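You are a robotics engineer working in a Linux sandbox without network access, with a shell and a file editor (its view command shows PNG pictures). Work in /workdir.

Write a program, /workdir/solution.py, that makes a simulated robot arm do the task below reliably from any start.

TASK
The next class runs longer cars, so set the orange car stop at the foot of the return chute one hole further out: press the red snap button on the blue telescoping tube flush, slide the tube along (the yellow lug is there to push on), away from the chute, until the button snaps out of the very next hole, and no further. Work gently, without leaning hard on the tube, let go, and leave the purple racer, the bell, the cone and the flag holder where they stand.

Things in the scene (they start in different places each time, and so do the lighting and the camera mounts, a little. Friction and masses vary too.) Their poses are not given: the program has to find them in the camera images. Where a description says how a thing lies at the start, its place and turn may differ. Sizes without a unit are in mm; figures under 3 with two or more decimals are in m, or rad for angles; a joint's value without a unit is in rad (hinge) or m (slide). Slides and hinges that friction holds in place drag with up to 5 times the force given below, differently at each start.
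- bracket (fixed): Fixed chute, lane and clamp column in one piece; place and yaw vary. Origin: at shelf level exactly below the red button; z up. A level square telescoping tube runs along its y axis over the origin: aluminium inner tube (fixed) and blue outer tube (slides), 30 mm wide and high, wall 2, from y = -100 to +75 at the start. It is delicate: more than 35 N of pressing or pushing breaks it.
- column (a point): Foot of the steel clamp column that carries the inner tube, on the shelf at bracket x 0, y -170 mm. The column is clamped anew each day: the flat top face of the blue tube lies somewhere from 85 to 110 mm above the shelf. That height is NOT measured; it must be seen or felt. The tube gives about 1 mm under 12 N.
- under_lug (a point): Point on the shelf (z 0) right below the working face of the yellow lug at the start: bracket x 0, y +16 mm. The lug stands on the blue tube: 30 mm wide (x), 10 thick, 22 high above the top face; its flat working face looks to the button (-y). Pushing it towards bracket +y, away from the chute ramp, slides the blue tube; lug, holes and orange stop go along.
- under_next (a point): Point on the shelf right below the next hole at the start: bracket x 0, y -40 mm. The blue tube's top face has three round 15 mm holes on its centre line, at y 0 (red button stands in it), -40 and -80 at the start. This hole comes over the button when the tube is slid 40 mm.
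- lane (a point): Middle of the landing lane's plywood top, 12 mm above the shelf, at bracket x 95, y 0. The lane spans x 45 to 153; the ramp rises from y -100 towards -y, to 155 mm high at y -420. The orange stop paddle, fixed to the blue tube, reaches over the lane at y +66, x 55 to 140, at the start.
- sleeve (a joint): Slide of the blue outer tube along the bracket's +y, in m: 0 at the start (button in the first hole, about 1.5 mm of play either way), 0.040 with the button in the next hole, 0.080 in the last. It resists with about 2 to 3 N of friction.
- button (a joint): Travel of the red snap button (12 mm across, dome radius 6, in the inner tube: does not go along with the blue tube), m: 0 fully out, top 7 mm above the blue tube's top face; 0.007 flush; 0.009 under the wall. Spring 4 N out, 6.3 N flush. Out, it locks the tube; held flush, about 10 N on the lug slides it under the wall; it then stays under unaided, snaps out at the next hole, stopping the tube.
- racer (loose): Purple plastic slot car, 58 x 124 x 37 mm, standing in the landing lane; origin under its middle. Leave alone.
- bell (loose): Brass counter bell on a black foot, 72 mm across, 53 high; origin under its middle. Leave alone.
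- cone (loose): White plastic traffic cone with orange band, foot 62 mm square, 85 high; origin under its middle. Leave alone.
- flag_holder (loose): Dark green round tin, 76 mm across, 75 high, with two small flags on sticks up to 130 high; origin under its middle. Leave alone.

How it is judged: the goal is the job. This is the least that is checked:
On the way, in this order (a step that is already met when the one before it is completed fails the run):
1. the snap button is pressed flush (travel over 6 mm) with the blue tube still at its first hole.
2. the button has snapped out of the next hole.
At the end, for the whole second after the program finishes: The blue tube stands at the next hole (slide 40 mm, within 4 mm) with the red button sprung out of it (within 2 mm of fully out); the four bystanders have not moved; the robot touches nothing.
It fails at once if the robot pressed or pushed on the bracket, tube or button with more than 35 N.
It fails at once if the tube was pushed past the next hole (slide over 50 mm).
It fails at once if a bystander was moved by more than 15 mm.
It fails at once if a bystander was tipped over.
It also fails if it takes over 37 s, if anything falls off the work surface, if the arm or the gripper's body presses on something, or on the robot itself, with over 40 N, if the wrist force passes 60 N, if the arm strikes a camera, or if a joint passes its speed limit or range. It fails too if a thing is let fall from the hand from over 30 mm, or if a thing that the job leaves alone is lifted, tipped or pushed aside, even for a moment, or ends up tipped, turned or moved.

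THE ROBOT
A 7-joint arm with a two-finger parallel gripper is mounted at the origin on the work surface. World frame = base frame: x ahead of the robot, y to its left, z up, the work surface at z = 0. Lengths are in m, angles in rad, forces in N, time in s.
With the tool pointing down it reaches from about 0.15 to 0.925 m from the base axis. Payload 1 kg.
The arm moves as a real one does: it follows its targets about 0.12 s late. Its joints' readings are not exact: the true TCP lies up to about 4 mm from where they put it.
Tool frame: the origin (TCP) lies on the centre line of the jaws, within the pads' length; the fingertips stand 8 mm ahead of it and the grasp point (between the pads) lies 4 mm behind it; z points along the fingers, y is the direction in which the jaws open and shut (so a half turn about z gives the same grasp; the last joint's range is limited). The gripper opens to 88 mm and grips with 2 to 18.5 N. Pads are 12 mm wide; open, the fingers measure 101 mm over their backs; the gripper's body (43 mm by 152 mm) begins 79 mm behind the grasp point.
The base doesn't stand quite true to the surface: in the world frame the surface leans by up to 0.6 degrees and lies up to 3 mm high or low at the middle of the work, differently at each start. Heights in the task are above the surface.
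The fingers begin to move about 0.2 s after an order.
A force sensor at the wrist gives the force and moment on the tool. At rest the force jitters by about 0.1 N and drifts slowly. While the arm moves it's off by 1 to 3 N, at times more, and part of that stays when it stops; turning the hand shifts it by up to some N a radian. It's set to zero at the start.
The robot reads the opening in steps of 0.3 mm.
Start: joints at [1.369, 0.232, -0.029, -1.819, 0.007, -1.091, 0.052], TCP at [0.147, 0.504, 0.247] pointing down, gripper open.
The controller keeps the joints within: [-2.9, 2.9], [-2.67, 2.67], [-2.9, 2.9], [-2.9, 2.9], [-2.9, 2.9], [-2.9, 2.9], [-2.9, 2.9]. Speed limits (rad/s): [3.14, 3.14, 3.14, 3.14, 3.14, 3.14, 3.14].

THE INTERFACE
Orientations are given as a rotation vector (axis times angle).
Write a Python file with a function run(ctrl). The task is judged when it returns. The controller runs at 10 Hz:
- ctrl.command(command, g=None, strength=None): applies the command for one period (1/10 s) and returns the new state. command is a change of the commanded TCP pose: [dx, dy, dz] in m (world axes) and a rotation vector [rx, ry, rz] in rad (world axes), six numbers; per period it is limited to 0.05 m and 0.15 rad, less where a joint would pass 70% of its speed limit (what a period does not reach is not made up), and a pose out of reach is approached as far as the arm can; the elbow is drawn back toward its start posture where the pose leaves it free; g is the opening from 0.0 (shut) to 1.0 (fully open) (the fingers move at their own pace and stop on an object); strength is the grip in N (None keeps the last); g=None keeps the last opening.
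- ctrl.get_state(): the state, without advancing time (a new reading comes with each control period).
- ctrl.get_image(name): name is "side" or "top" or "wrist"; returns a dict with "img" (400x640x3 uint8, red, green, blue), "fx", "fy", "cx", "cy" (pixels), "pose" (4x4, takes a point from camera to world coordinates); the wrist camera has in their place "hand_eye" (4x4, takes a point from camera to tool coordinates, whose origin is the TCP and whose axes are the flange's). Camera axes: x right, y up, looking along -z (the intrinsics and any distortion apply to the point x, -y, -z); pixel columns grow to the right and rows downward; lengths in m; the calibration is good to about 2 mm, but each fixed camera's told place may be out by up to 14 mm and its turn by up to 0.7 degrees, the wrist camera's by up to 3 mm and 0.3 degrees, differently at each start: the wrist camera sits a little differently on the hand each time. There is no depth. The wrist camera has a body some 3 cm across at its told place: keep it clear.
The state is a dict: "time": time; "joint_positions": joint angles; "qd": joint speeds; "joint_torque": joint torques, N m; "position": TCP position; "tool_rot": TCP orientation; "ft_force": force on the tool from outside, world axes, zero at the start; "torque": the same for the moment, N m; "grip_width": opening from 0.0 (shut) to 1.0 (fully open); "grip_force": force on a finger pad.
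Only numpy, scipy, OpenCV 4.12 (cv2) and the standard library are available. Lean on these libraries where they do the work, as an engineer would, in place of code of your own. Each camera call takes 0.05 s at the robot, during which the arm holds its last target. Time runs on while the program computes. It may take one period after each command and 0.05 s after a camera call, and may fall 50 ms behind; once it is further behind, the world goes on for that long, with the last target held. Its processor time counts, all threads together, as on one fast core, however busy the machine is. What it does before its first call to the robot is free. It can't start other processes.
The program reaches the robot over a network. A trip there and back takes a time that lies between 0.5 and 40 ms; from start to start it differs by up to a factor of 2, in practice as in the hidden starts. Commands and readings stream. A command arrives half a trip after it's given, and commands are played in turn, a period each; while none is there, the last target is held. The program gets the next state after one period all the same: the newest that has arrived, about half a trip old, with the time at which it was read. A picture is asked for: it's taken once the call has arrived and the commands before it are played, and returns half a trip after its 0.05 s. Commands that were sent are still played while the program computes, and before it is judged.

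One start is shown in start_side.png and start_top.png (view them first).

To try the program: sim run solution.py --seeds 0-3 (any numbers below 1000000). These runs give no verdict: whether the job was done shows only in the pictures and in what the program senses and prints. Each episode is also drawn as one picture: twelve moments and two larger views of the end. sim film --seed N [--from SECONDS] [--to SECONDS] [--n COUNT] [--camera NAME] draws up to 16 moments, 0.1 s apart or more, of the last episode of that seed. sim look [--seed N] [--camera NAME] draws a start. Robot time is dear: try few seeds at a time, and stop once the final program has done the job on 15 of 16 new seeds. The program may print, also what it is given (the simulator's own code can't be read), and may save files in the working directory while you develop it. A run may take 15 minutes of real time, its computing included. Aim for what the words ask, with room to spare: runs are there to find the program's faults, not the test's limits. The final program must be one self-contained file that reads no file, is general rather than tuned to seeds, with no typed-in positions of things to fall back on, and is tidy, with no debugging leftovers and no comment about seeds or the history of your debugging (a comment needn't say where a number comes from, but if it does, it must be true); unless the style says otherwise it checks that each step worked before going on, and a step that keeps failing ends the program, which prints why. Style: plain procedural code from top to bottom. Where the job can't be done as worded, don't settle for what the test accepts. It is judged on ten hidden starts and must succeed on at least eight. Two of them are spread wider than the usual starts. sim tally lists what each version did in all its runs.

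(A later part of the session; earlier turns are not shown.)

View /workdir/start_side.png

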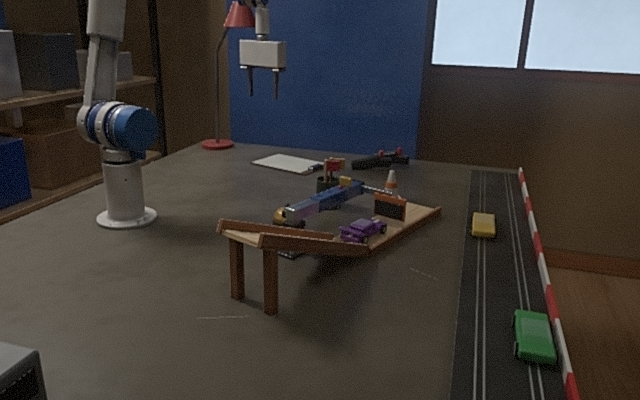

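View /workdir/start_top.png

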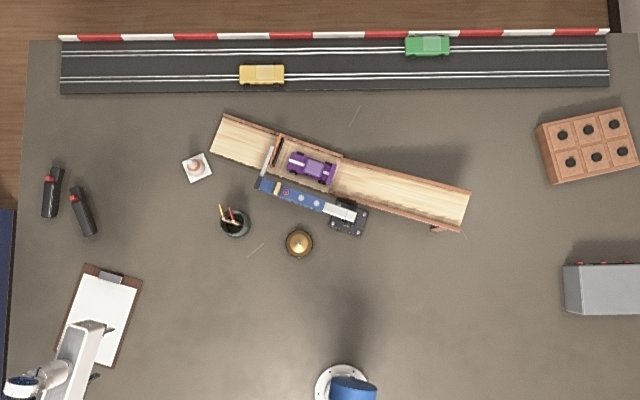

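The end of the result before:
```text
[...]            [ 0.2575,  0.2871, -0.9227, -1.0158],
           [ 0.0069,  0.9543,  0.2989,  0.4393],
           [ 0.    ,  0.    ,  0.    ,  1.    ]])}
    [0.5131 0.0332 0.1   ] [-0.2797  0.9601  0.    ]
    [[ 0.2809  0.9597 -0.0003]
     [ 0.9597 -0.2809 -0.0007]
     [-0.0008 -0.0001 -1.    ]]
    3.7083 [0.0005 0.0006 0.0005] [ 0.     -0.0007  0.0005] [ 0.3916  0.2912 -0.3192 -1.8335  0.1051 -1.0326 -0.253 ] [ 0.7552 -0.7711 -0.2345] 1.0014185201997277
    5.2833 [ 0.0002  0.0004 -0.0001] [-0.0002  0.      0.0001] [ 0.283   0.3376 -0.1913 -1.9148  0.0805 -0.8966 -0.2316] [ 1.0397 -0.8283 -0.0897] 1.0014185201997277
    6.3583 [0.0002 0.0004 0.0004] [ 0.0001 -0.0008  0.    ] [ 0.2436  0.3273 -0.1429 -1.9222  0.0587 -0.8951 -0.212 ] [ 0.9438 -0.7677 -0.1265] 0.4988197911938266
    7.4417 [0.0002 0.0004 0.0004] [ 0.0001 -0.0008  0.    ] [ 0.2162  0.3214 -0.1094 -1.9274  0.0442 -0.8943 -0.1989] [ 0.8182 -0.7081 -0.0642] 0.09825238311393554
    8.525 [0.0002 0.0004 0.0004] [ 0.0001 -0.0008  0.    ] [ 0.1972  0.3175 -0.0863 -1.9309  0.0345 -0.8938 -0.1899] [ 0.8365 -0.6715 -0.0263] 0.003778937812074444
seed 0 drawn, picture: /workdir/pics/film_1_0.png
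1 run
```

```bash
cd /workdir; python3 -c "
import cv2,numpy as np,pickle
L=pickle.load(open('d/scout.pk','rb'))
I=[l[1]['img'][:,:,::-1] for l in L[3:]]
cv2.imwrite('m.png',np.vstack([np.hstack(I[i:i+2]) for i in (0,2,4)]))
cv2.imwrite('m2.png',np.vstack([cv2.resize(I[i][130:330,170:470],None,fx=3,fy=3,interpolation=cv2.INTER_CUBIC) for i in (1,4)]))
"
```

View /workdir/m.png

View /workdir/m2.png

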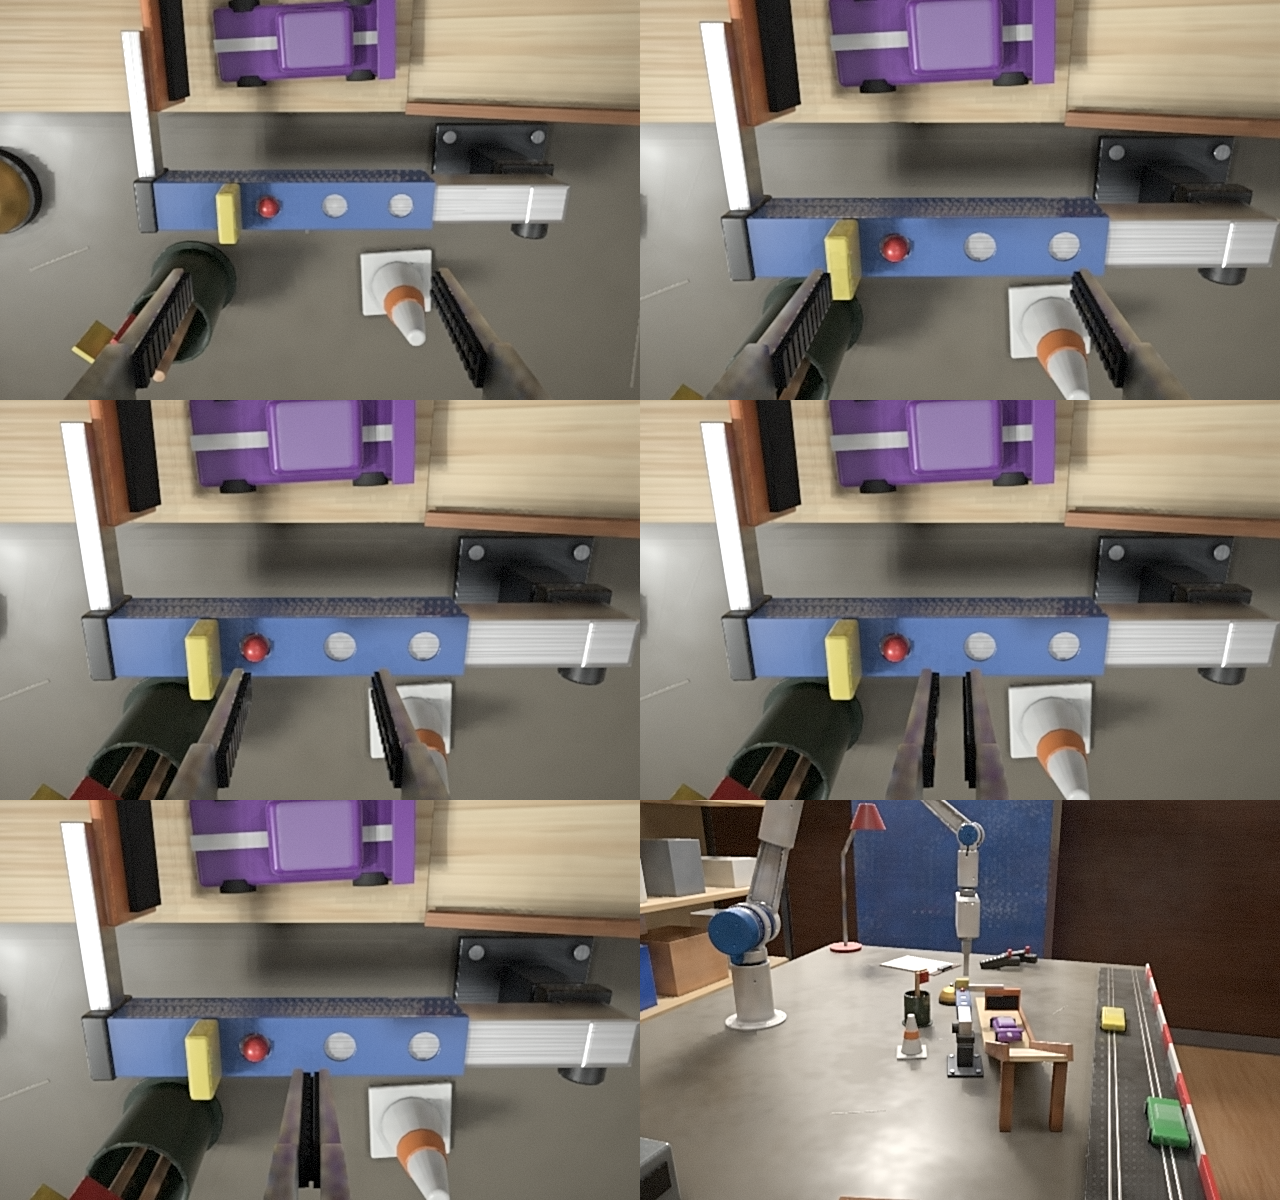

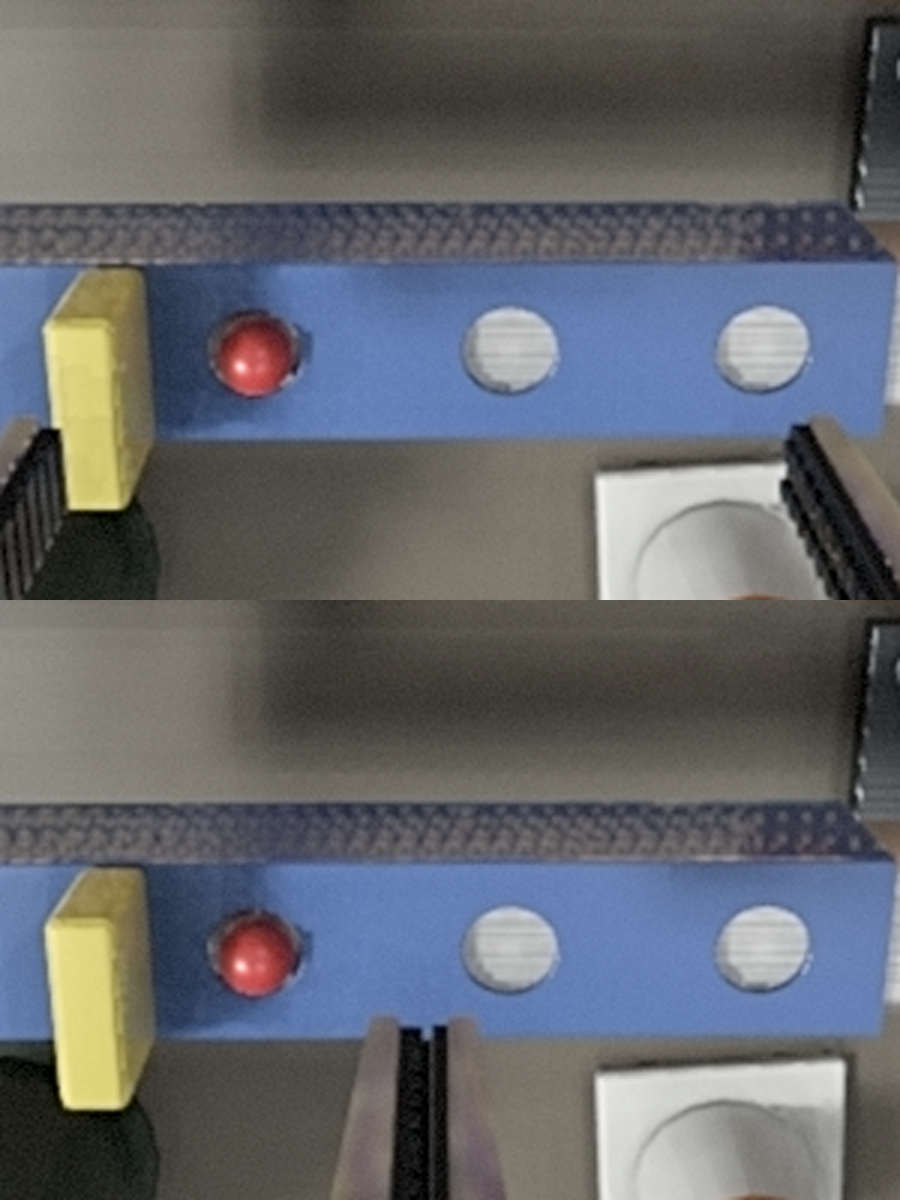

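```bash
cd /workdir; cat > solution.py <<'E'
"""Set the car stop one hole further out.

The tube is found in the top picture and then measured with the wrist camera
from several turns of the hand. With the jaws slightly apart along the tube,
the rear fingertip presses the button while the back of the front finger pushes
the lug. Lengths are in m, forces in N. The tube frame has its origin in the
blue top face at the button, y along the slide and z up.
"""
import itertools

import cv2
import numpy as np
from scipy.optimize import least_squares
from scipy.spatial.transform import Rotation

UP = np.array([0.0, 0.0, 1.0])
PERIOD = 0.1

# The tube.
FACE_HEIGHT = 0.0975        # middle of the top face's range of heights
TUBE_LENGTH, TUBE_WIDTH = 0.175, 0.030
PITCH = 0.040
LUG_Y = 0.016
# Outline centres of the button and the two empty holes at the start.
MARKS = np.array([[0, 0, 0.0005], [0, -PITCH, -0.001], [0, -2 * PITCH, -0.001]])

# The hand.
TIP = 0.008                 # fingertips ahead of the TCP
FINGER = 0.0065             # thickness of a finger
FULL_OPENING = 0.088
OPENING = 0.0070
GRIP = 18.5
SURVEY_HEIGHT = 0.20
SURVEY_TURN = 1.25
HOVER = 0.045               # fingertips above the top face


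def command(ctrl, shift=(0, 0, 0), turn=(0, 0, 0), opening=None):
    g = None if opening is None else opening / FULL_OPENING
    return ctrl.command(np.r_[shift, turn], g, GRIP)


def wait(ctrl, periods):
    return [command(ctrl) for _ in range(periods)]


def move(ctrl, position, rotation, speed=0.25, opening=None):
    """Go smoothly from rest in free space to a TCP pose."""
    state = ctrl.get_state()
    shift = position - state["position"]
    turn = (rotation * Rotation.from_rotvec(state["tool_rot"]).inv()).as_rotvec()
    seconds = max(np.linalg.norm(shift) / speed, np.linalg.norm(turn) / 0.92, 0.4)
    phase = np.linspace(0, np.pi, int(np.ceil(seconds / PERIOD)) + 1)
    for share in np.diff(-np.cos(phase) / 2):
        command(ctrl, shift * share, turn * share, opening)
    wait(ctrl, 4)


def hand_down(along, turn=0.0):
    """Tool pointing down, its jaws opening along the given level direction."""
    jaws = Rotation.from_rotvec(UP * turn).apply(-along)
    return Rotation.from_matrix(np.c_[np.cross(jaws, -UP), jaws, -UP])


def pose_matrix(rotvec, position):
    pose = np.eye(4)
    pose[:3, :3] = Rotation.from_rotvec(rotvec).as_matrix()
    pose[:3, 3] = position
    return pose


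def transform(pose, points):
    return points @ pose[:3, :3].T + pose[:3, 3]


def project(view, camera, points):
    x, y, z = transform(np.linalg.inv(camera), points).T
    return np.c_[view["cx"] - view["fx"] * x / z, view["cy"] + view["fy"] * y / z]


def on_plane(view, camera, pixels, height):
    u, v = np.reshape(pixels, (-1, 2)).T
    rays = np.c_[(u - view["cx"]) / view["fx"], (view["cy"] - v) / view["fy"], -np.ones_like(u)]
    rays = rays @ camera[:3, :3].T
    return camera[:3, 3] + rays * ((height - camera[2, 3]) / rays[:, 2:])


def colour_maps(image):
    """How blue and how red each pixel is, whatever its brightness."""
    r, g, b = cv2.split(cv2.GaussianBlur(image.astype(np.float32), (0, 0), 0.8))
    level = np.maximum(np.maximum(r, g), b) + 10
    blue = np.minimum(b - r, 3 * (g - r)) / level
    red = (r - np.maximum(g, b) - 2 * np.abs(g - b)) / level
    return blue, red


def find_tube(view):
    """Middle and axis of the best blue bar of the tube's size in the top picture."""
    cell = 0.0025
    xs, ys = np.meshgrid(np.arange(0.2, 0.9, cell), np.arange(-0.5, 0.5, cell))
    grid = np.c_[xs.ravel(), ys.ravel(), np.full(xs.size, FACE_HEIGHT)]
    pixels = project(view, view["pose"], grid).reshape(*xs.shape, 2).astype(np.float32)
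    blue = cv2.remap(np.clip(colour_maps(view["img"])[0], 0, 0.3), pixels, None, cv2.INTER_LINEAR)
    dx, dy = np.meshgrid(*[np.arange(-40, 41) * cell] * 2)
    best = (0.0, None, None)
    for angle in np.radians(np.arange(0, 180, 5)):
        axis = np.array([np.cos(angle), np.sin(angle), 0.0])
        inside = np.abs(dx * axis[0] + dy * axis[1]) < TUBE_LENGTH / 2
        across = np.abs(dx * axis[1] - dy * axis[0])
        bar = inside & (across < TUBE_WIDTH / 2)
        sides = inside & ~bar & (across < 1.2 * TUBE_WIDTH)
        score = cv2.filter2D(blue, -1, bar / bar.sum() - sides / sides.sum())
        if score.max() > best[0]:
            best = (score.max(), grid[score.argmax()], axis)
    if best[0] < 0.03:
        raise RuntimeError("the blue tube is not in the top picture")
    return best[1:]


def round_blobs(mask):
    """Pixel centres of the round patches of about a hole's size."""
    centres = []
    contours, _ = cv2.findContours(mask.astype(np.uint8), cv2.RETR_LIST, cv2.CHAIN_APPROX_NONE)
    for contour in contours:
        hull = cv2.moments(cv2.convexHull(contour))
        radius = cv2.minEnclosingCircle(contour)[1]
        outer = cv2.contourArea(contour, True) < 0
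        if outer and 6 < radius < 24 and hull["m00"] > 0.7 * np.pi * radius ** 2:
            centres.append([hull["m10"] / hull["m00"], hull["m01"] / hull["m00"]])
    return np.reshape(centres, (-1, 2))


def look(ctrl):
    """A wrist picture with the tool's pose and the candidate buttons and holes."""
    view = dict(ctrl.get_image("wrist"))
    state = ctrl.get_state()
    view["tool"] = pose_matrix(state["tool_rot"], state["position"])
    blue, red = colour_maps(view["img"])
    view["buttons"] = round_blobs(red > 0.2)
    view["holes"] = round_blobs(blue < 0.2)
    return view


def pick_marks(view):
    """Pixels of a button and two holes in a row at the hole pitch, or None."""
    camera = view["tool"] @ view["hand_eye"]
    best, least = None, 0.004
    for button in view["buttons"]:
        for holes in itertools.permutations(view["holes"], 2):
            pixels = np.array([button, *holes])
            a, b, c = on_plane(view, camera, pixels, FACE_HEIGHT)
            kink = np.linalg.norm(b - (a + c) / 2)
            if kink < least and abs(np.linalg.norm(c - a) / (2 * PITCH) - 1) < 0.15:
                best, least = pixels, kink
    return best


def fit_tube(views):
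    """Tube pose and corrected camera mount that explain the marks in all views."""
    first = views[0]
    button, _, last = on_plane(first, first["tool"] @ first["hand_eye"], first["marks"], FACE_HEIGHT)
    yaw = np.arctan2(last[0] - button[0], button[1] - last[1])

    def unpack(p):
        tube = pose_matrix(UP * p[3], p[:3]) @ pose_matrix([p[4], 0, 0], [0, 0, 0])
        return tube, first["hand_eye"] @ pose_matrix(p[5:8], p[8:11])

    def residuals(p):
        tube, mount = unpack(p)
        errors = [project(v, v["tool"] @ mount, transform(tube, MARKS)) - v["marks"] for v in views]
        return np.r_[np.ravel(errors) / 0.5, p[4] / 0.007, p[5:8] / 0.004, p[8:11] / 0.002]

    fit = least_squares(residuals, np.r_[button, yaw, np.zeros(7)], x_scale=0.01)
    print("fit", fit.x.round(4), (fit.fun[:-7] * .5).round(1))
    return unpack(fit.x)


def run(ctrl):
    middle, along = find_tube(ctrl.get_image("top"))
    views = []
    for turn in (SURVEY_TURN, 0, -SURVEY_TURN):
        move(ctrl, np.r_[middle[:2] - 0.02 * along[:2], SURVEY_HEIGHT], hand_down(along, turn))
        view = look(ctrl)
        view["marks"] = pick_marks(view)
        views.append(view)
    tube, mount = fit_tube(views)
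    along = tube[:3, 1] * [1, 1, 0]
    hand = hand_down(along)
    y0 = LUG_Y - FINGER - OPENING / 2 - 0.002
    move(ctrl, transform(tube, np.array([0, y0, HOVER + TIP])), hand, opening=OPENING)
    view = look(ctrl)
    view["marks"] = pick_marks(view)
    views.append(view)
    tube, mount = fit_tube(views)
    move(ctrl, transform(tube, np.array([0, y0, 0.030 + TIP])), hand)
    zero = np.mean([s["ft_force"] for s in wait(ctrl, 2)], 0)

    def step(d):
        s = command(ctrl, tube[:3, :3] @ d)
        p = transform(np.linalg.inv(tube), s["position"]) - [0, y0 + .002, TIP]
        f = (s["ft_force"] - zero) @ tube[:3, :3]
        print(round(s["time"], 1), (p * 1000).round(1), f.round(1), round(s["grip_width"] * 88, 1), round(s["grip_force"], 1))
        return p, f
    for i in range(80):
        p, f = step([0, 0, -0.001 if i < 18 else -0.0004])
        if f[2] > 8.5:
            break
    for i in range(3):
        step([0, 0, 0])
    look(ctrl)
    for i in range(50):
        p, f = step([0, .0004, 0])
        if np.linalg.norm(f) > 26 or p[1] > .011:
            break
    look(ctrl)
    for i in range(3):
        step([0, 0, 0.001])
    for i in range(70):
        p, f = step([0, .001 if p[1] < .033 else .0004, 0])
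        if np.linalg.norm(f) > 20 or p[1] > .044:
            break
    look(ctrl)
    for i in range(4):
        step([0, -.001, 0])
    wait(ctrl, 3)
    move(ctrl, ctrl.get_state()["position"] + UP * .04, hand)
    move(ctrl, transform(tube, np.array([0, y0, HOVER + TIP])), hand)
    look(ctrl)
E
cat > wrap.txt <<'E'

_run = run
def run(ctrl):
    import pickle
    log=[]
    class W:
        def command(s,*a,**k):
            r=ctrl.command(*a,**k); log.append(('c',a,r)); return r
        def get_state(s): return ctrl.get_state()
        def get_image(s,n):
            r=ctrl.get_image(n); log.append((n,r,ctrl.get_state())); return r
    try: _run(W())
    finally:
        import time
        name='d/log_%d.pk'%(int(np.sum(log[0][1]['img'],dtype=np.int64))%100000)
        pickle.dump(log,open(name,'wb')); print(name)
E
python3 -c "
import pickle,time,solution as S,numpy as np
L=pickle.load(open('d/scout.pk','rb'))
t=time.process_time();print(S.find_tube(L[0][1]),time.process_time()-t)
for n,v,s in L[3:8]:
  class C:
    get_image=lambda a,b:v
    get_state=lambda a:s
  w=S.look(C());print(w['buttons'],w['holes'],S.pick_marks(w))
"
```

```text
(array([0.5125, 0.0425, 0.0975]), array([-0.25881905,  0.96592583,  0.        ])) 0.4020447220000001
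[[267.18231293 206.75646259]] [[334.33759046 205.28905917]
 [400.499388   204.9379845 ]
 [267.33759005 206.48330059]] [[267.18231293 206.75646259]
 [334.33759046 205.28905917]
 [400.499388   204.9379845 ]]
[[253.87759171 248.5099681 ]] [[339.71375067 245.94997325]
 [423.88845247 245.42864624]
 [254.09592779 247.77518892]] [[253.87759171 248.5099681 ]
 [339.71375067 245.94997325]
 [423.88845247 245.42864624]]
[[253.87072395 248.21519491]] [[423.69216467 245.16972112]
 [339.65169741 245.68618017]
 [254.30730159 247.54010582]] [[253.87072395 248.21519491]
 [339.65169741 245.68618017]
 [423.69216467 245.16972112]]
[[254.07108434 248.20120482]] [[339.6017316  245.84577922]
 [423.74145299 245.13327991]
 [254.3485908  247.53740199]] [[254.07108434 248.20120482]
 [339.6017316  245.84577922]
 [423.74145299 245.13327991]]
[[254.0686747  248.24939759]] [[339.61300813 245.86504065]
 [423.76393355 245.15889603]
 [254.33778909 247.54126883]] [[254.0686747  248.24939759]
 [339.61300813 245.86504065]
 [423.76393355 245.15889603]]
```

```bash
cd /workdir; cat solution.py wrap.txt > dev.py; sim run dev.py --seeds 0
```

```text
seed 0: ran (25.87 s, 0.17 s of it while the program computed)
  peaks (forces smoothed over 0.04 s; joint_speed as a share of its limit): {'wrist_N': 20.54, 'joint_speed': 0.42}
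  printed:
    fit [ 5.005e-01  5.810e-02  1.120e-01  2.872e-01  9.400e-03  1.400e-03
      4.000e-04 -4.000e-04 -1.500e-03  1.200e-03  4.000e-04] [-0.1 -0.5 -0.   0.1  0.3  0.3  0.  -0.1 -0.3  0.4  0.1  0.1  0.  -0.9
      0.1  0.5 -0.2  0. ]
    fit [ 5.004e-01  5.800e-02  1.117e-01  2.902e-01  1.230e-02  0.000e+00
     -8.000e-04  2.500e-03 -1.800e-03  1.700e-03  5.000e-04] [-0.1 -0.2 -0.1  0.2  0.2  0.1  0.2  0.1 -0.3  0.5 -0.   0.1  0.1 -0.9
      0.1  0.5 -0.2  0.2 -0.2 -0.5 -0.2  0.1  0.6 -0.2]
    9.9 [-0.1 -1.9 29.9] [ 0.1  0.1 -0.1] 7.0 0.0
    10.0 [ 0.2 -1.9 29.3] [ 0.   0.2 -0. ] 7.0 0.0
    10.1 [ 0.1 -1.9 28.4] [ 0.2  0.3 -0.1] 7.0 0.0
    10.2 [ 0.  -1.9 27.3] [-0.   0.2  0.2] 7.0 0.0
    10.3 [-0.  -1.9 26.3] [ 0.1 -0.1 -0.1] 7.0 0.0
    10.4 [-0.  -1.9 25.3] [0.1 0.4 0.1] 7.0 0.0
    10.5 [-0.  -1.9 24.3] [ 0.3 -0.1  0.1] 7.0 0.0
    10.6 [-0.  -1.9 23.3] [ 0.  -0.3 -0. ] 7.0 0.0
    10.7 [-0.  -1.9 22.3] [ 0.2 -0.2  0.2] 7.0 0.0
    10.8 [-0.  -1.9 21.3] [ 0.1 -0.1 -0.1] 7.0 0.0
    10.9 [-0.  -1.9 20.3] [ 0.2 -0.1 -0. ] 7.0 0.0
    11.0 [-0.1 -1.9 19.3] [ 0.1 -0.   0.1] 7.0 0.0
    11.1 [-0.1 -1.9 18.3] [-0.3  0.   0.1] 7.0 0.0
    11.2 [-0.1 -1.9 17.3] [ 0.1  0.1 -0.2] 7.0 0.0
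    11.3 [-0.  -1.9 16.3] [-0.   0.2 -0.2] 7.0 0.0
    11.4 [-0.1 -1.9 15.3] [-0.  -0.2 -0.4] 7.0 0.0
    11.5 [-0.1 -1.9 14.3] [ 0.  -0.1 -0.3] 7.0 0.0
    11.6 [-0.1 -1.9 13.3] [-0.1 -0.1  0.4] 7.0 0.0
    11.7 [-0.1 -1.9 12.3] [ 0.1 -0.3 -0. ] 7.0 0.0
    11.8 [-0.1 -1.9 11.7] [-0.  -0.1 -0. ] 7.0 0.0
    11.9 [-0.  -1.9 11.3] [ 0.4  0.1 -0. ] 7.0 0.0
    12.0 [-0.  -1.9 10.9] [ 0.1 -0.  -0. ] 7.0 0.0
    12.1 [-0.  -1.9 10.5] [ 0.2 -0.  -0.2] 7.0 0.0
    12.2 [-0.  -1.9 10.1] [ 0.2  0.1 -0.2] 7.0 0.0
    12.3 [-0.1 -1.9  9.7] [ 0.2  0.1 -0. ] 7.0 0.0
    12.4 [-0.  -1.9  9.3] [0.  0.4 0.1] 7.0 0.0
    12.5 [-0.1 -1.9  8.9] [0.2 0.1 0. ] 7.0 0.0
    12.6 [-0.1 -1.9  8.5] [0.1 0.2 0.2] 7.0 0.0
    12.7 [-0.1 -1.9  8.1] [0.2 0.  0.2] 7.0 0.0
    12.8 [-0.1 -1.9  7.7] [0.2 0.1 0.1] 7.0 0.0
    12.9 [-0.1 -1.9  7.3] [0.2 0.  0. ] 7.0 0.0
    13.0 [-0.1 -1.9  6.9] [0.3 0.  0.2] 7.0 0.0
    13.1 [-0.1 -1.9  6.5] [ 0.3 -0.1  0.1] 7.0 0.0
    13.2 [-0.1 -1.9  6. ] [0.2 0.  0. ] 7.0 0.0
    13.3 [-0.1 -1.9  5.7] [0.1 0.1 0.1] 7.0 0.0
    13.4 [-0.1 -1.9  5.3] [-0.1  0.3  0.1] 7.0 0.0
    13.5 [-0.  -1.9  4.9] [-0.1  0.2  0.1] 7.0 0.0
    13.6 [-0.1 -1.9  4.5] [-0.  -0.  -0.2] 7.0 0.0
    13.7 [-0.1 -1.9  4.1] [0.1 0.  0.1] 7.0 0.0
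    13.8 [-0.1 -1.9  3.7] [ 0. -0. -0.] 7.0 0.0
    13.9 [-0.1 -1.9  3.3] [-0.1  0.2  0.7] 7.0 0.3
    14.0 [ 0.  -1.9  3.1] [-0.6  0.5  1.8] 7.0 0.8
    14.1 [ 0.  -1.9  2.9] [-1.   0.6  3.1] 7.0 1.5
    14.2 [ 0.  -1.9  2.5] [-1.3  0.7  3.9] 7.0 1.7
    14.3 [ 0.  -1.9  2. ] [-1.4  0.6  4. ] 7.0 1.8
    14.4 [ 0.  -1.9  1.5] [-1.2  0.7  4. ] 7.0 1.9
    14.5 [ 0.  -2.   1.1] [-1.3  0.5  4.3] 7.0 1.9
    14.6 [ 0.  -1.9  0.6] [-1.4  0.4  4.2] 7.0 2.0
    14.7 [ 0.  -2.   0.2] [-1.4  0.5  4.3] 7.0 2.1
    14.8 [ 0.  -2.  -0.2] [-1.4  0.6  4.5] 7.0 2.1
    14.9 [ 0.  -2.  -0.6] [-1.5  0.4  4.7] 7.0 2.2
    15.0 [ 0.1 -2.  -1. ] [-1.5  0.6  4.8] 7.0 2.2
    15.1 [ 0.1 -2.  -1.4] [-1.5  0.8  5. ] 7.0 2.3
    15.2 [ 0.1 -2.  -1.8] [-1.2  0.6  5.1] 7.0 2.4
    15.3 [ 0.1 -2.  -2.2] [-1.6  0.6  5.2] 7.0 2.4
    15.4 [ 0.1 -2.  -2.6] [-1.5  0.6  5.5] 7.0 2.5
    15.5 [ 0.1 -2.  -3. ] [-1.6  0.5  5.5] 7.0 2.5
    15.6 [ 0.1 -2.  -3.3] [-1.4  0.4  5.6] 7.0 2.6
    15.7 [ 0.1 -2.  -3.6] [-1.8  0.7  7.1] 7.0 3.3
    15.8 [ 0.1 -2.  -3.7] [-2.4  1.1  8.3] 7.0 4.0
    15.9 [ 0.1 -2.  -3.9] [-3.   1.4  9.8] 7.0 4.7
    16.0 [ 0.1 -2.  -4. ] [-3.5  1.2 11. ] 7.0 5.3
    16.1 [ 0.1 -2.  -4. ] [-3.6  1.5 11.3] 7.0 5.4
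    16.2 [ 0.1 -2.  -4. ] [-3.8  1.4 11.4] 7.0 5.4
    16.4 [ 0.1 -2.  -4. ] [-3.7  1.4 11.4] 7.0 5.4
    16.5 [ 0.1 -2.  -4. ] [-3.7  1.1 11.4] 7.0 5.4
    16.6 [ 0.1 -2.  -4. ] [-3.6  0.4 11.3] 7.0 5.4
    16.7 [ 0.1 -2.  -4. ] [-3.5  0.1 11.2] 7.0 5.5
    16.8 [ 0.1 -1.9 -4. ] [-3.5 -0.5 11.4] 7.0 5.5
    16.9 [ 0.1 -1.9 -4. ] [-3.4 -0.9 11.3] 7.0 5.5
    17.0 [ 0.1 -1.9 -4. ] [-3.5 -1.3 11.3] 7.0 5.5
    17.1 [ 0.1 -1.9 -4. ] [-3.3 -1.8 11.4] 7.0 5.5
    17.2 [ 0.1 -1.9 -4. ] [-3.3 -2.2 11.3] 7.0 5.5
    17.3 [ 0.1 -1.9 -4. ] [-3.3 -2.5 11.1] 7.0 5.6
    17.4 [ 0.1 -1.9 -4. ] [-3.3 -3.  11.2] 7.0 5.6
    17.5 [ 0.1 -1.8 -4. ] [-3.2 -3.3 11.3] 7.0 5.6
    17.6 [ 0.1 -1.8 -4. ] [-3.2 -3.9 11.1] 7.0 5.6
    17.7 [ 0.1 -1.8 -4. ] [-3.3 -4.1 11.1] 7.0 5.6
    17.8 [ 0.1 -1.8 -4. ] [-3.  -4.8 11.2] 7.0 5.6
    17.9 [ 0.1 -1.8 -4. ] [-3.  -4.9 11.1] 7.0 5.7
    18.0 [ 0.1 -1.7 -4. ] [-2.9 -5.4 11.3] 7.0 5.7
    18.1 [ 0.  -1.7 -4. ] [-2.9 -5.8 11.2] 7.0 5.8
    18.2 [ 0.1 -1.7 -4. ] [-2.9 -6.4 11.2] 7.0 5.8
    18.3 [ 0.  -1.6 -4. ] [-2.8 -6.7 11.2] 7.0 5.9
    18.4 [ 0.1 -1.6 -4. ] [-2.8 -7.  11.3] 7.0 5.9
    18.5 [ 0.  -1.6 -4. ] [-2.8 -7.5 11.3] 7.0 6.0
    18.6 [ 0.  -1.6 -4. ] [-2.7 -7.9 10.9] 7.0 6.0
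    18.7 [ 0.  -1.5 -4. ] [-2.6 -8.2 11.1] 7.0 6.1
    18.8 [ 0.  -1.5 -4. ] [-2.5 -8.7 11.1] 7.0 6.1
    18.9 [ 0.  -1.5 -4. ] [-2.6 -9.1 11.1] 7.0 6.2
    19.0 [ 0.  -1.4 -3.9] [-2.5 -9.6 10.9] 7.0 6.2
    19.1 [ 0.  -1.4 -3.9] [ -2.4 -10.1  11.1] 7.0 6.3
    19.2 [ 0.  -1.4 -3.9] [ -2.3 -10.4  11.1] 7.0 6.3
    19.3 [ 0.  -1.3 -3.9] [ -2.1 -10.7  10.3] 7.0 6.1
    19.4 [ 0.  -1.3 -3.9] [ -2.  -11.2  10.1] 7.0 6.1
    19.5 [ 0.1 -1.3 -3.8] [ -1.8 -11.8  10. ] 7.0 6.0
    19.6 [ 0.  -1.2 -3.8] [ -1.6 -12.    9.7] 7.0 6.0
    19.7 [ 0.1 -1.  -3.8] [ -1.7 -11.6   9.8] 7.0 5.9
    19.8 [ 0.1  0.4 -3.9] [-2.  -8.7 10.3] 7.0 6.3
    19.9 [ 0.2  1.  -3.9] [-1.8 -9.5 10.3] 7.0 6.1
    20.0 [ 0.1  1.4 -3.9] [-1.8 -9.5 10.2] 7.0 6.1
    20.1 [ 0.1  1.8 -3.9] [-1.8 -9.5 10.3] 7.0 6.3
    20.2 [ 0.1  2.1 -3.9] [-1.8 -9.8 10. ] 7.0 6.3
    20.3 [ 0.1  2.3 -3.9] [ -1.5 -10.5   9.9] 7.0 6.4
    20.4 [ 0.1  2.5 -3.9] [ -1.8 -11.1   9.7] 7.0 6.5
    20.5 [ 0.1  2.7 -3.9] [ -1.6 -11.6   9.9] 7.0 6.7
    20.6 [ 0.1  2.9 -3.9] [ -1.5 -11.6   9.6] 7.0 6.9
    20.7 [ 0.1  3.1 -3.9] [ -1.7 -12.3   9.5] 7.0 7.1
    20.8 [ 0.1  3.1 -3.8] [ -1.6 -12.8   9.5] 7.0 7.1
    20.9 [ 0.1  3.2 -3.8] [ -1.5 -13.1   9.2] 7.0 7.2
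    21.0 [ 0.1  3.2 -3.8] [ -1.3 -13.4   9.2] 7.0 7.4
    21.1 [ 0.1  3.3 -3.8] [ -1.3 -13.9   9. ] 7.0 7.5
    21.2 [ 0.1  3.3 -3.8] [ -1.1 -14.5   8.9] 7.0 7.7
    21.3 [ 0.1  3.4 -3.8] [ -1.1 -14.8   8.7] 7.0 7.9
    21.5 [ 0.1  3.5 -3.7] [ -1.1 -14.9   8.3] 7.0 7.9
    21.6 [ 0.1  3.5 -3.5] [ -0.5 -15.1   5.8] 7.0 7.9
    21.7 [ 0.   3.6 -3.2] [  1.4 -15.7   2.5] 7.0 8.0
    21.8 [-0.   3.6 -2.9] [  3.2 -16.3  -0.2] 7.0 8.7
    21.9 [-0.   3.7 -2.8] [  3.8 -17.5  -0.9] 6.7 9.1
    22.0 [-0.   3.8 -2.7] [  3.8 -18.5  -1.5] 6.7 9.6
    22.1 [-0.   3.8 -2.7] [  3.8 -19.7  -2.2] 6.7 10.1
    22.3 [-0.1  8.3 -2.9] [ 2.3 -9.1 -0.2] 7.0 5.5
    22.4 [-0.  12.  -3.1] [ 1.3 -6.3  1.4] 7.0 4.3
    22.5 [ 0.  12.7 -3.2] [ 1.1 -5.8  1.9] 7.0 3.8
    22.6 [ 0.  12.8 -3.2] [ 1.4 -5.5  1.8] 7.0 3.7
    d/log_13130.pk
seed 0 drawn, picture: /workdir/pics/film_2_0.png
1 run
```

```bash
cd /workdir; python3 -c "
import cv2,numpy as np,pickle
L=pickle.load(open('d/log_13130.pk','rb'))
I=[l[1]['img'][:,:,::-1] for l in L if l[0]=='wrist']
print(len(I))
cv2.imwrite('m.png',np.vstack([np.hstack([I[i] for i in p]) for p in ((0,1),(2,3),(6,7))]))
cv2.imwrite('m2.png',np.vstack([np.hstack([cv2.resize(I[i][215:335,230:390],None,fx=5,fy=5,interpolation=cv2.INTER_CUBIC) for i in p]) for p in ((3,4),(5,6))]))
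"
```

View /workdir/m.png

View /workdir/m2.png

View /workdir/pics/film_2_0.png

```text
8
```

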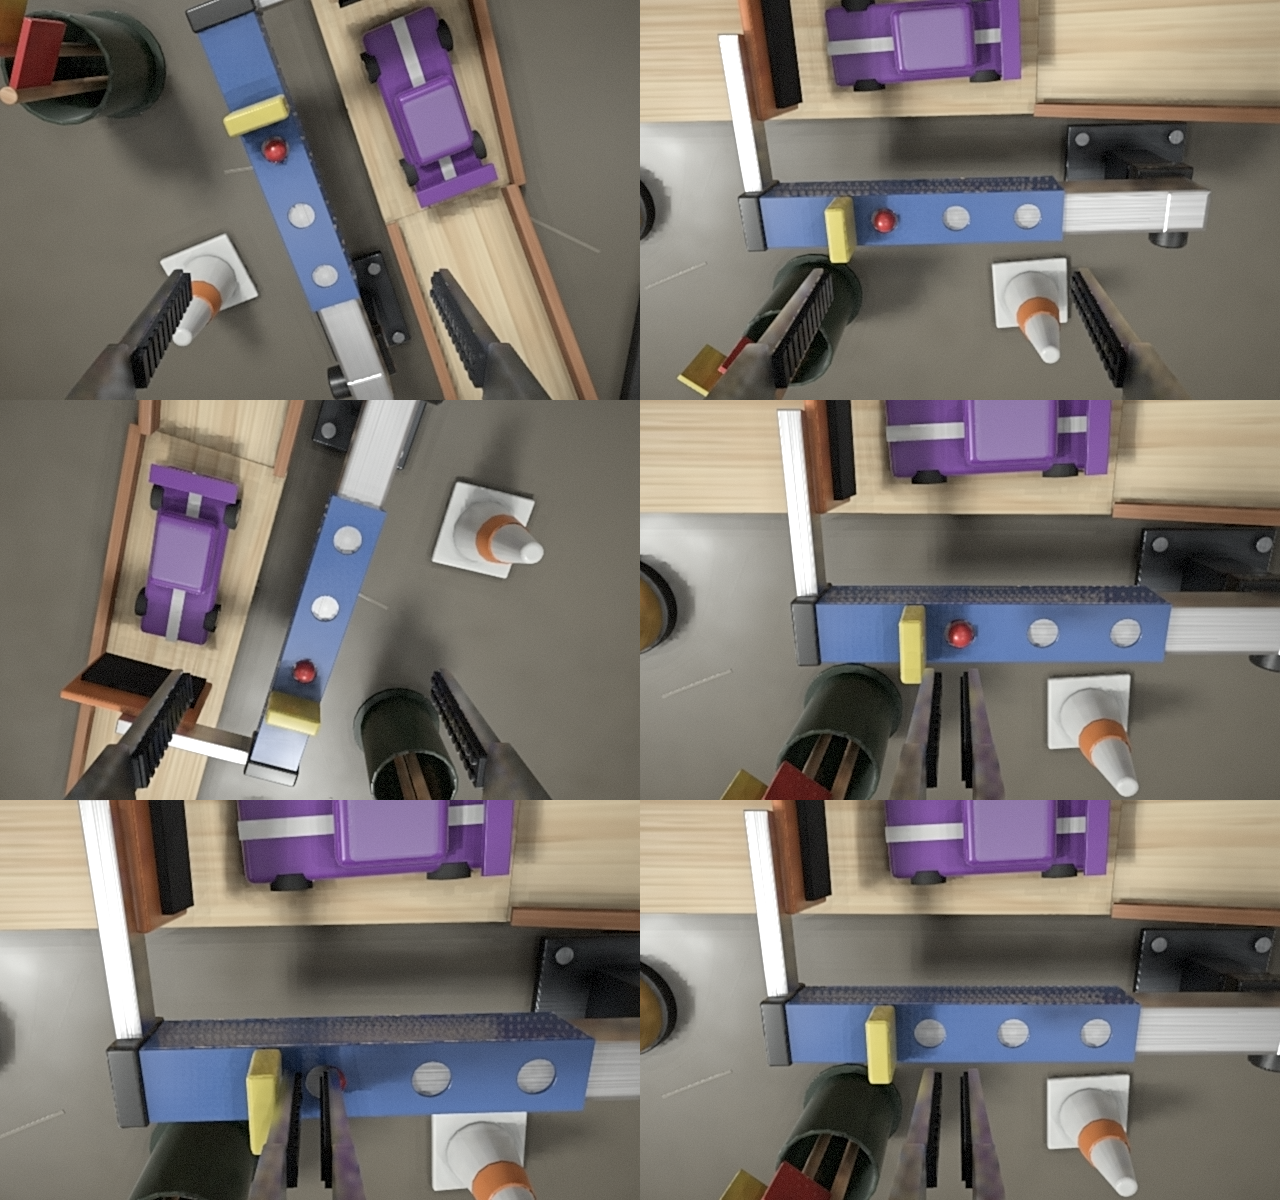

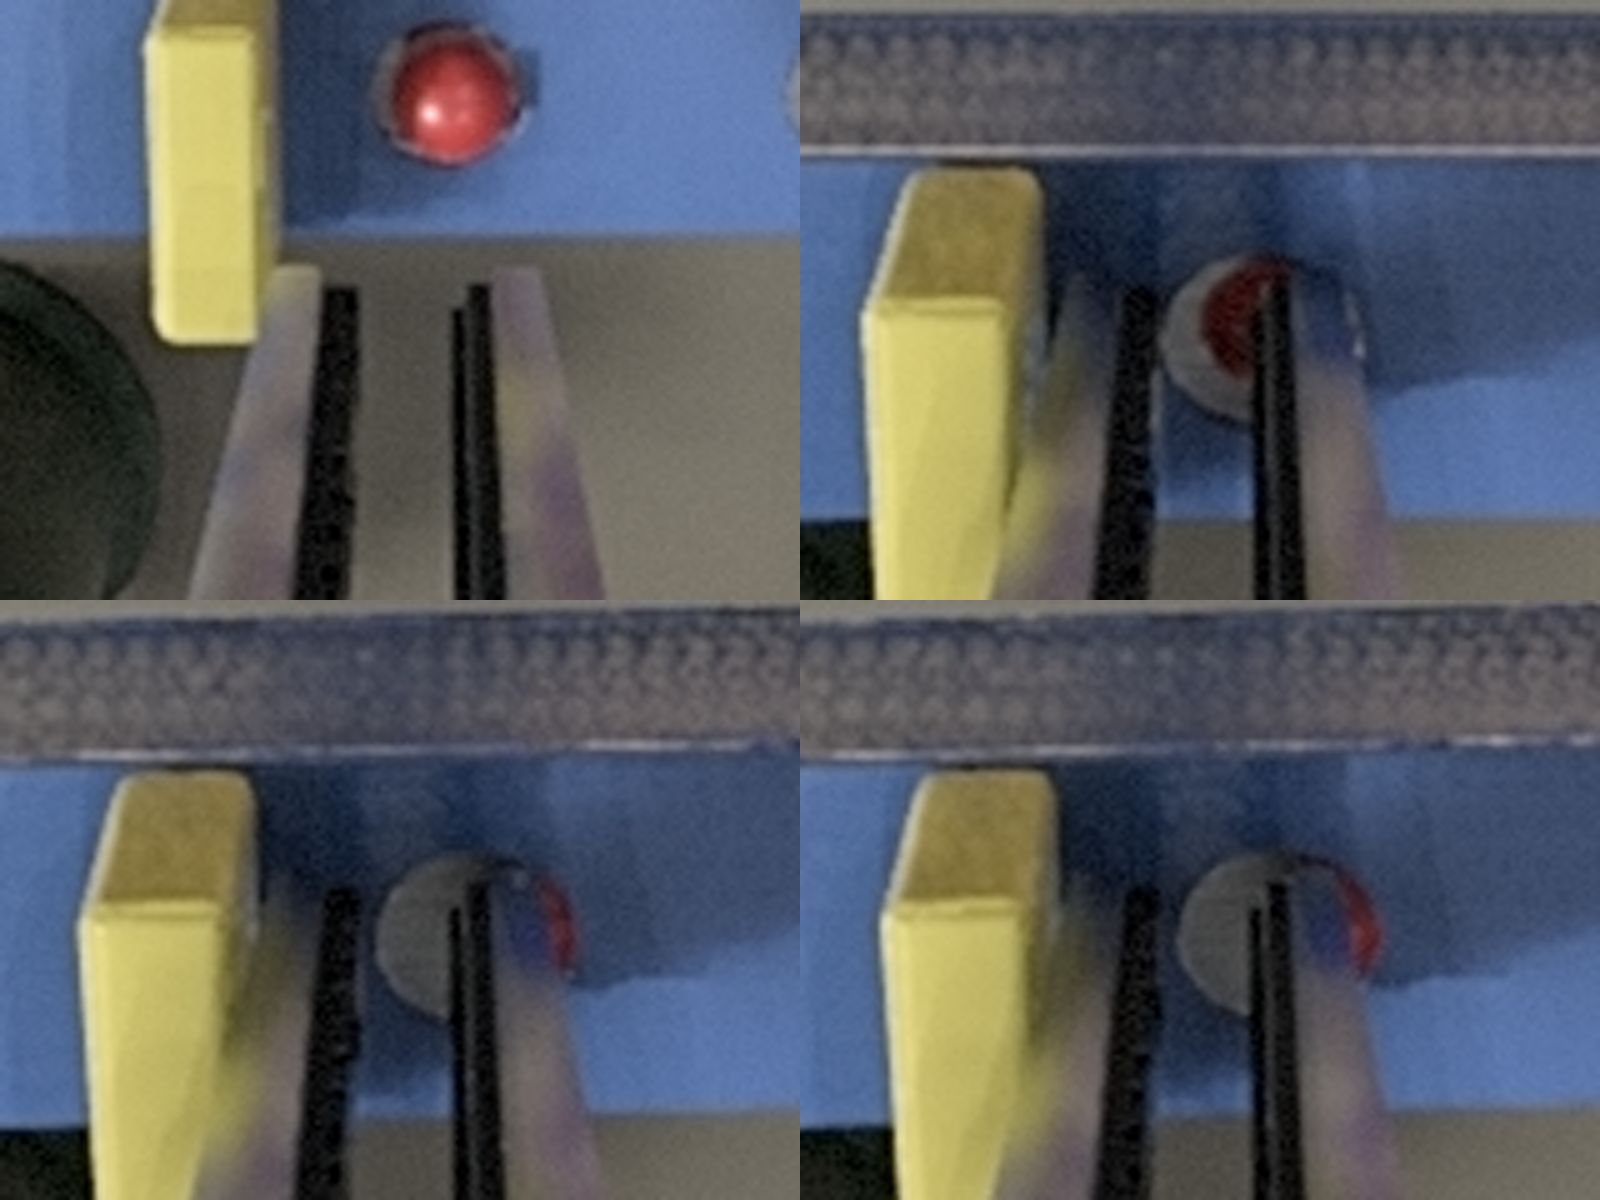

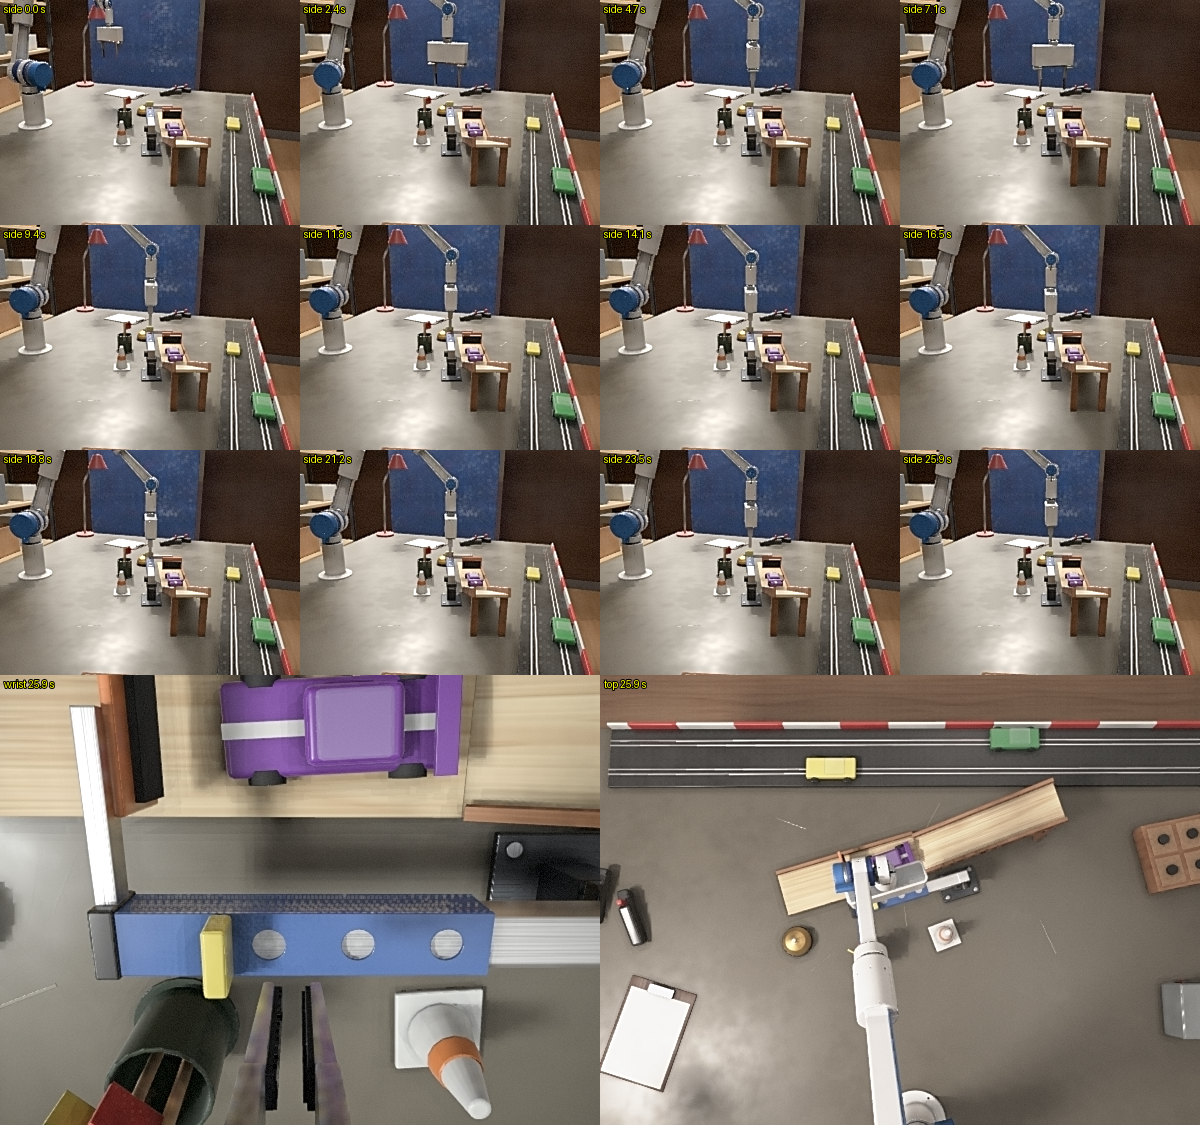

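```bash
cd /workdir; cat > an.py <<'E'
import pickle,numpy as np
from scipy.spatial.transform import Rotation as R
np.set_printoptions(precision=2,suppress=True,linewidth=200)
L=[l for l in pickle.load(open('d/log_13130.pk','rb')) if l[0]=='c']
T=R.from_rotvec([0,0,.29]).as_matrix()
i0=[i for i,l in enumerate(L) if l[2]['time']>9.75][0]
s0=L[i0][2];c=np.zeros(3)
for k,l in enumerate(L[i0+1:]):
    s=l[2];c+=l[1][0][:3]
    if k%4==0 and s['time']>13:print(round(s['time'],1),'defl',(c-(s['position']-s0['position']))@T*1e3,'rot',np.degrees((R.from_rotvec(s['tool_rot'])*R.from_rotvec(s0['tool_rot']).inv()).as_rotvec()@T),'F',(s['ft_force']-s0['ft_force'])@T,'M',(s['torque']-s0['torque'])@T)
E
python3 an.py
```

```text
13.1 defl [-0.06  0.05 -0.46] rot [ 0.    0.01 -0.  ] F [0.18 0.02 0.12] M [-0.   -0.    0.01]
13.5 defl [-0.07  0.04 -0.46] rot [ 0.    0.01 -0.  ] F [-0.2   0.3   0.03] M [0.01 0.   0.01]
13.9 defl [-0.06  0.04 -0.49] rot [ 0.    0.01 -0.  ] F [-0.25  0.32  0.63] M [0.01 0.01 0.01]
14.3 defl [-0.16  0.07 -0.84] rot [-0.   -0.01 -0.01] F [-1.52  0.71  3.98] M [ 0.07  0.25 -0.01]
14.7 defl [-0.16  0.08 -0.59] rot [-0.   -0.   -0.01] F [-1.49  0.6   4.28] M [ 0.05  0.26 -0.  ]
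15.1 defl [-0.17  0.08 -0.57] rot [-0.   -0.01 -0.  ] F [-1.62  0.83  4.94] M [0.06 0.28 0.  ]
15.5 defl [-0.18  0.1  -0.64] rot [-0.   -0.01 -0.01] F [-1.71  0.59  5.51] M [ 0.06  0.3  -0.02]
15.9 defl [-0.21  0.13 -1.34] rot [-0.   -0.01 -0.01] F [-3.13  1.35  9.76] M [ 0.18  0.61 -0.  ]
16.4 defl [-0.23  0.52 -1.17] rot [-0.01 -0.03 -0.01] F [-3.83  1.41 11.37] M [ 0.21  0.71 -0.01]
16.8 defl [-0.21  2.07 -1.16] rot [-0.06 -0.04 -0.08] F [-3.58 -0.48 11.33] M [-0.12  0.69  0.  ]
17.2 defl [-0.2   3.61 -1.14] rot [-0.14 -0.05 -0.17] F [-3.44 -2.26 11.25] M [-0.42  0.64  0.  ]
17.6 defl [-0.18  5.16 -1.13] rot [-0.22 -0.06 -0.26] F [-3.26 -3.88 11.05] M [-0.75  0.61  0.  ]
18.0 defl [-0.17  6.68 -1.13] rot [-0.3  -0.07 -0.35] F [-2.99 -5.46 11.21] M [-1.05  0.58  0.01]
18.4 defl [-0.17  8.14 -1.14] rot [-0.37 -0.08 -0.44] F [-2.89 -7.02 11.18] M [-1.35  0.53  0.02]
18.8 defl [-0.16  9.62 -1.13] rot [-0.45 -0.09 -0.53] F [-2.65 -8.75 10.93] M [-1.66  0.51  0.03]
19.2 defl [-0.15 11.09 -1.13] rot [-0.52 -0.1  -0.62] F [ -2.42 -10.39  10.97] M [-1.97  0.47  0.01]
19.6 defl [-0.17 12.57 -1.24] rot [-0.6  -0.14 -0.72] F [ -1.75 -11.98   9.56] M [-2.3   0.35  0.01]
20.0 defl [-0.26 11.51 -1.19] rot [-0.53 -0.14 -0.7 ] F [-1.96 -9.5  10.09] M [-1.82  0.33  0.02]
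20.4 defl [-0.26 12.02 -1.2 ] rot [-0.56 -0.14 -0.71] F [ -1.87 -11.13   9.54] M [-2.02  0.32  0.02]
20.8 defl [-0.25 12.99 -1.2 ] rot [-0.6  -0.15 -0.76] F [ -1.69 -12.84   9.33] M [-2.23  0.28  0.02]
21.2 defl [-0.22 14.39 -1.24] rot [-0.67 -0.17 -0.86] F [ -1.2  -14.5    8.72] M [-2.51  0.25  0.02]
21.7 defl [-0.16 14.55  1.16] rot [-0.71 -0.22 -0.92] F [  1.29 -15.61   2.32] M [-2.7  -0.24 -0.01]
22.1 defl [-0.08 18.27  0.7 ] rot [-0.82 -0.22 -1.07] F [  3.74 -19.58  -2.48] M [-3.34 -0.62 -0.  ]
22.6 defl [-0.13  5.3   1.05] rot [-0.33 -0.06 -0.49] F [ 1.24 -5.44  1.71] M [-0.97 -0.21 -0.01]
23.0 defl [-0.12  5.28  6.82] rot [-0.31 -0.06 -0.34] F [ 2.72 -5.5  -0.01] M [-0.99 -0.5  -0.02]
23.4 defl [0.28 0.24 4.97] rot [0.29 0.12 0.27] F [0.05 0.24 0.51] M [-0.   -0.01  0.  ]
23.8 defl [ 0.2  -3.34  1.65] rot [0.32 0.13 0.4 ] F [0.25 0.25 0.12] M [0.   0.01 0.01]
24.2 defl [-0.3  -1.89  0.61] rot [ 0.03 -0.1   0.  ] F [-0.08  0.12  0.14] M [-0.02 -0.   -0.  ]
```

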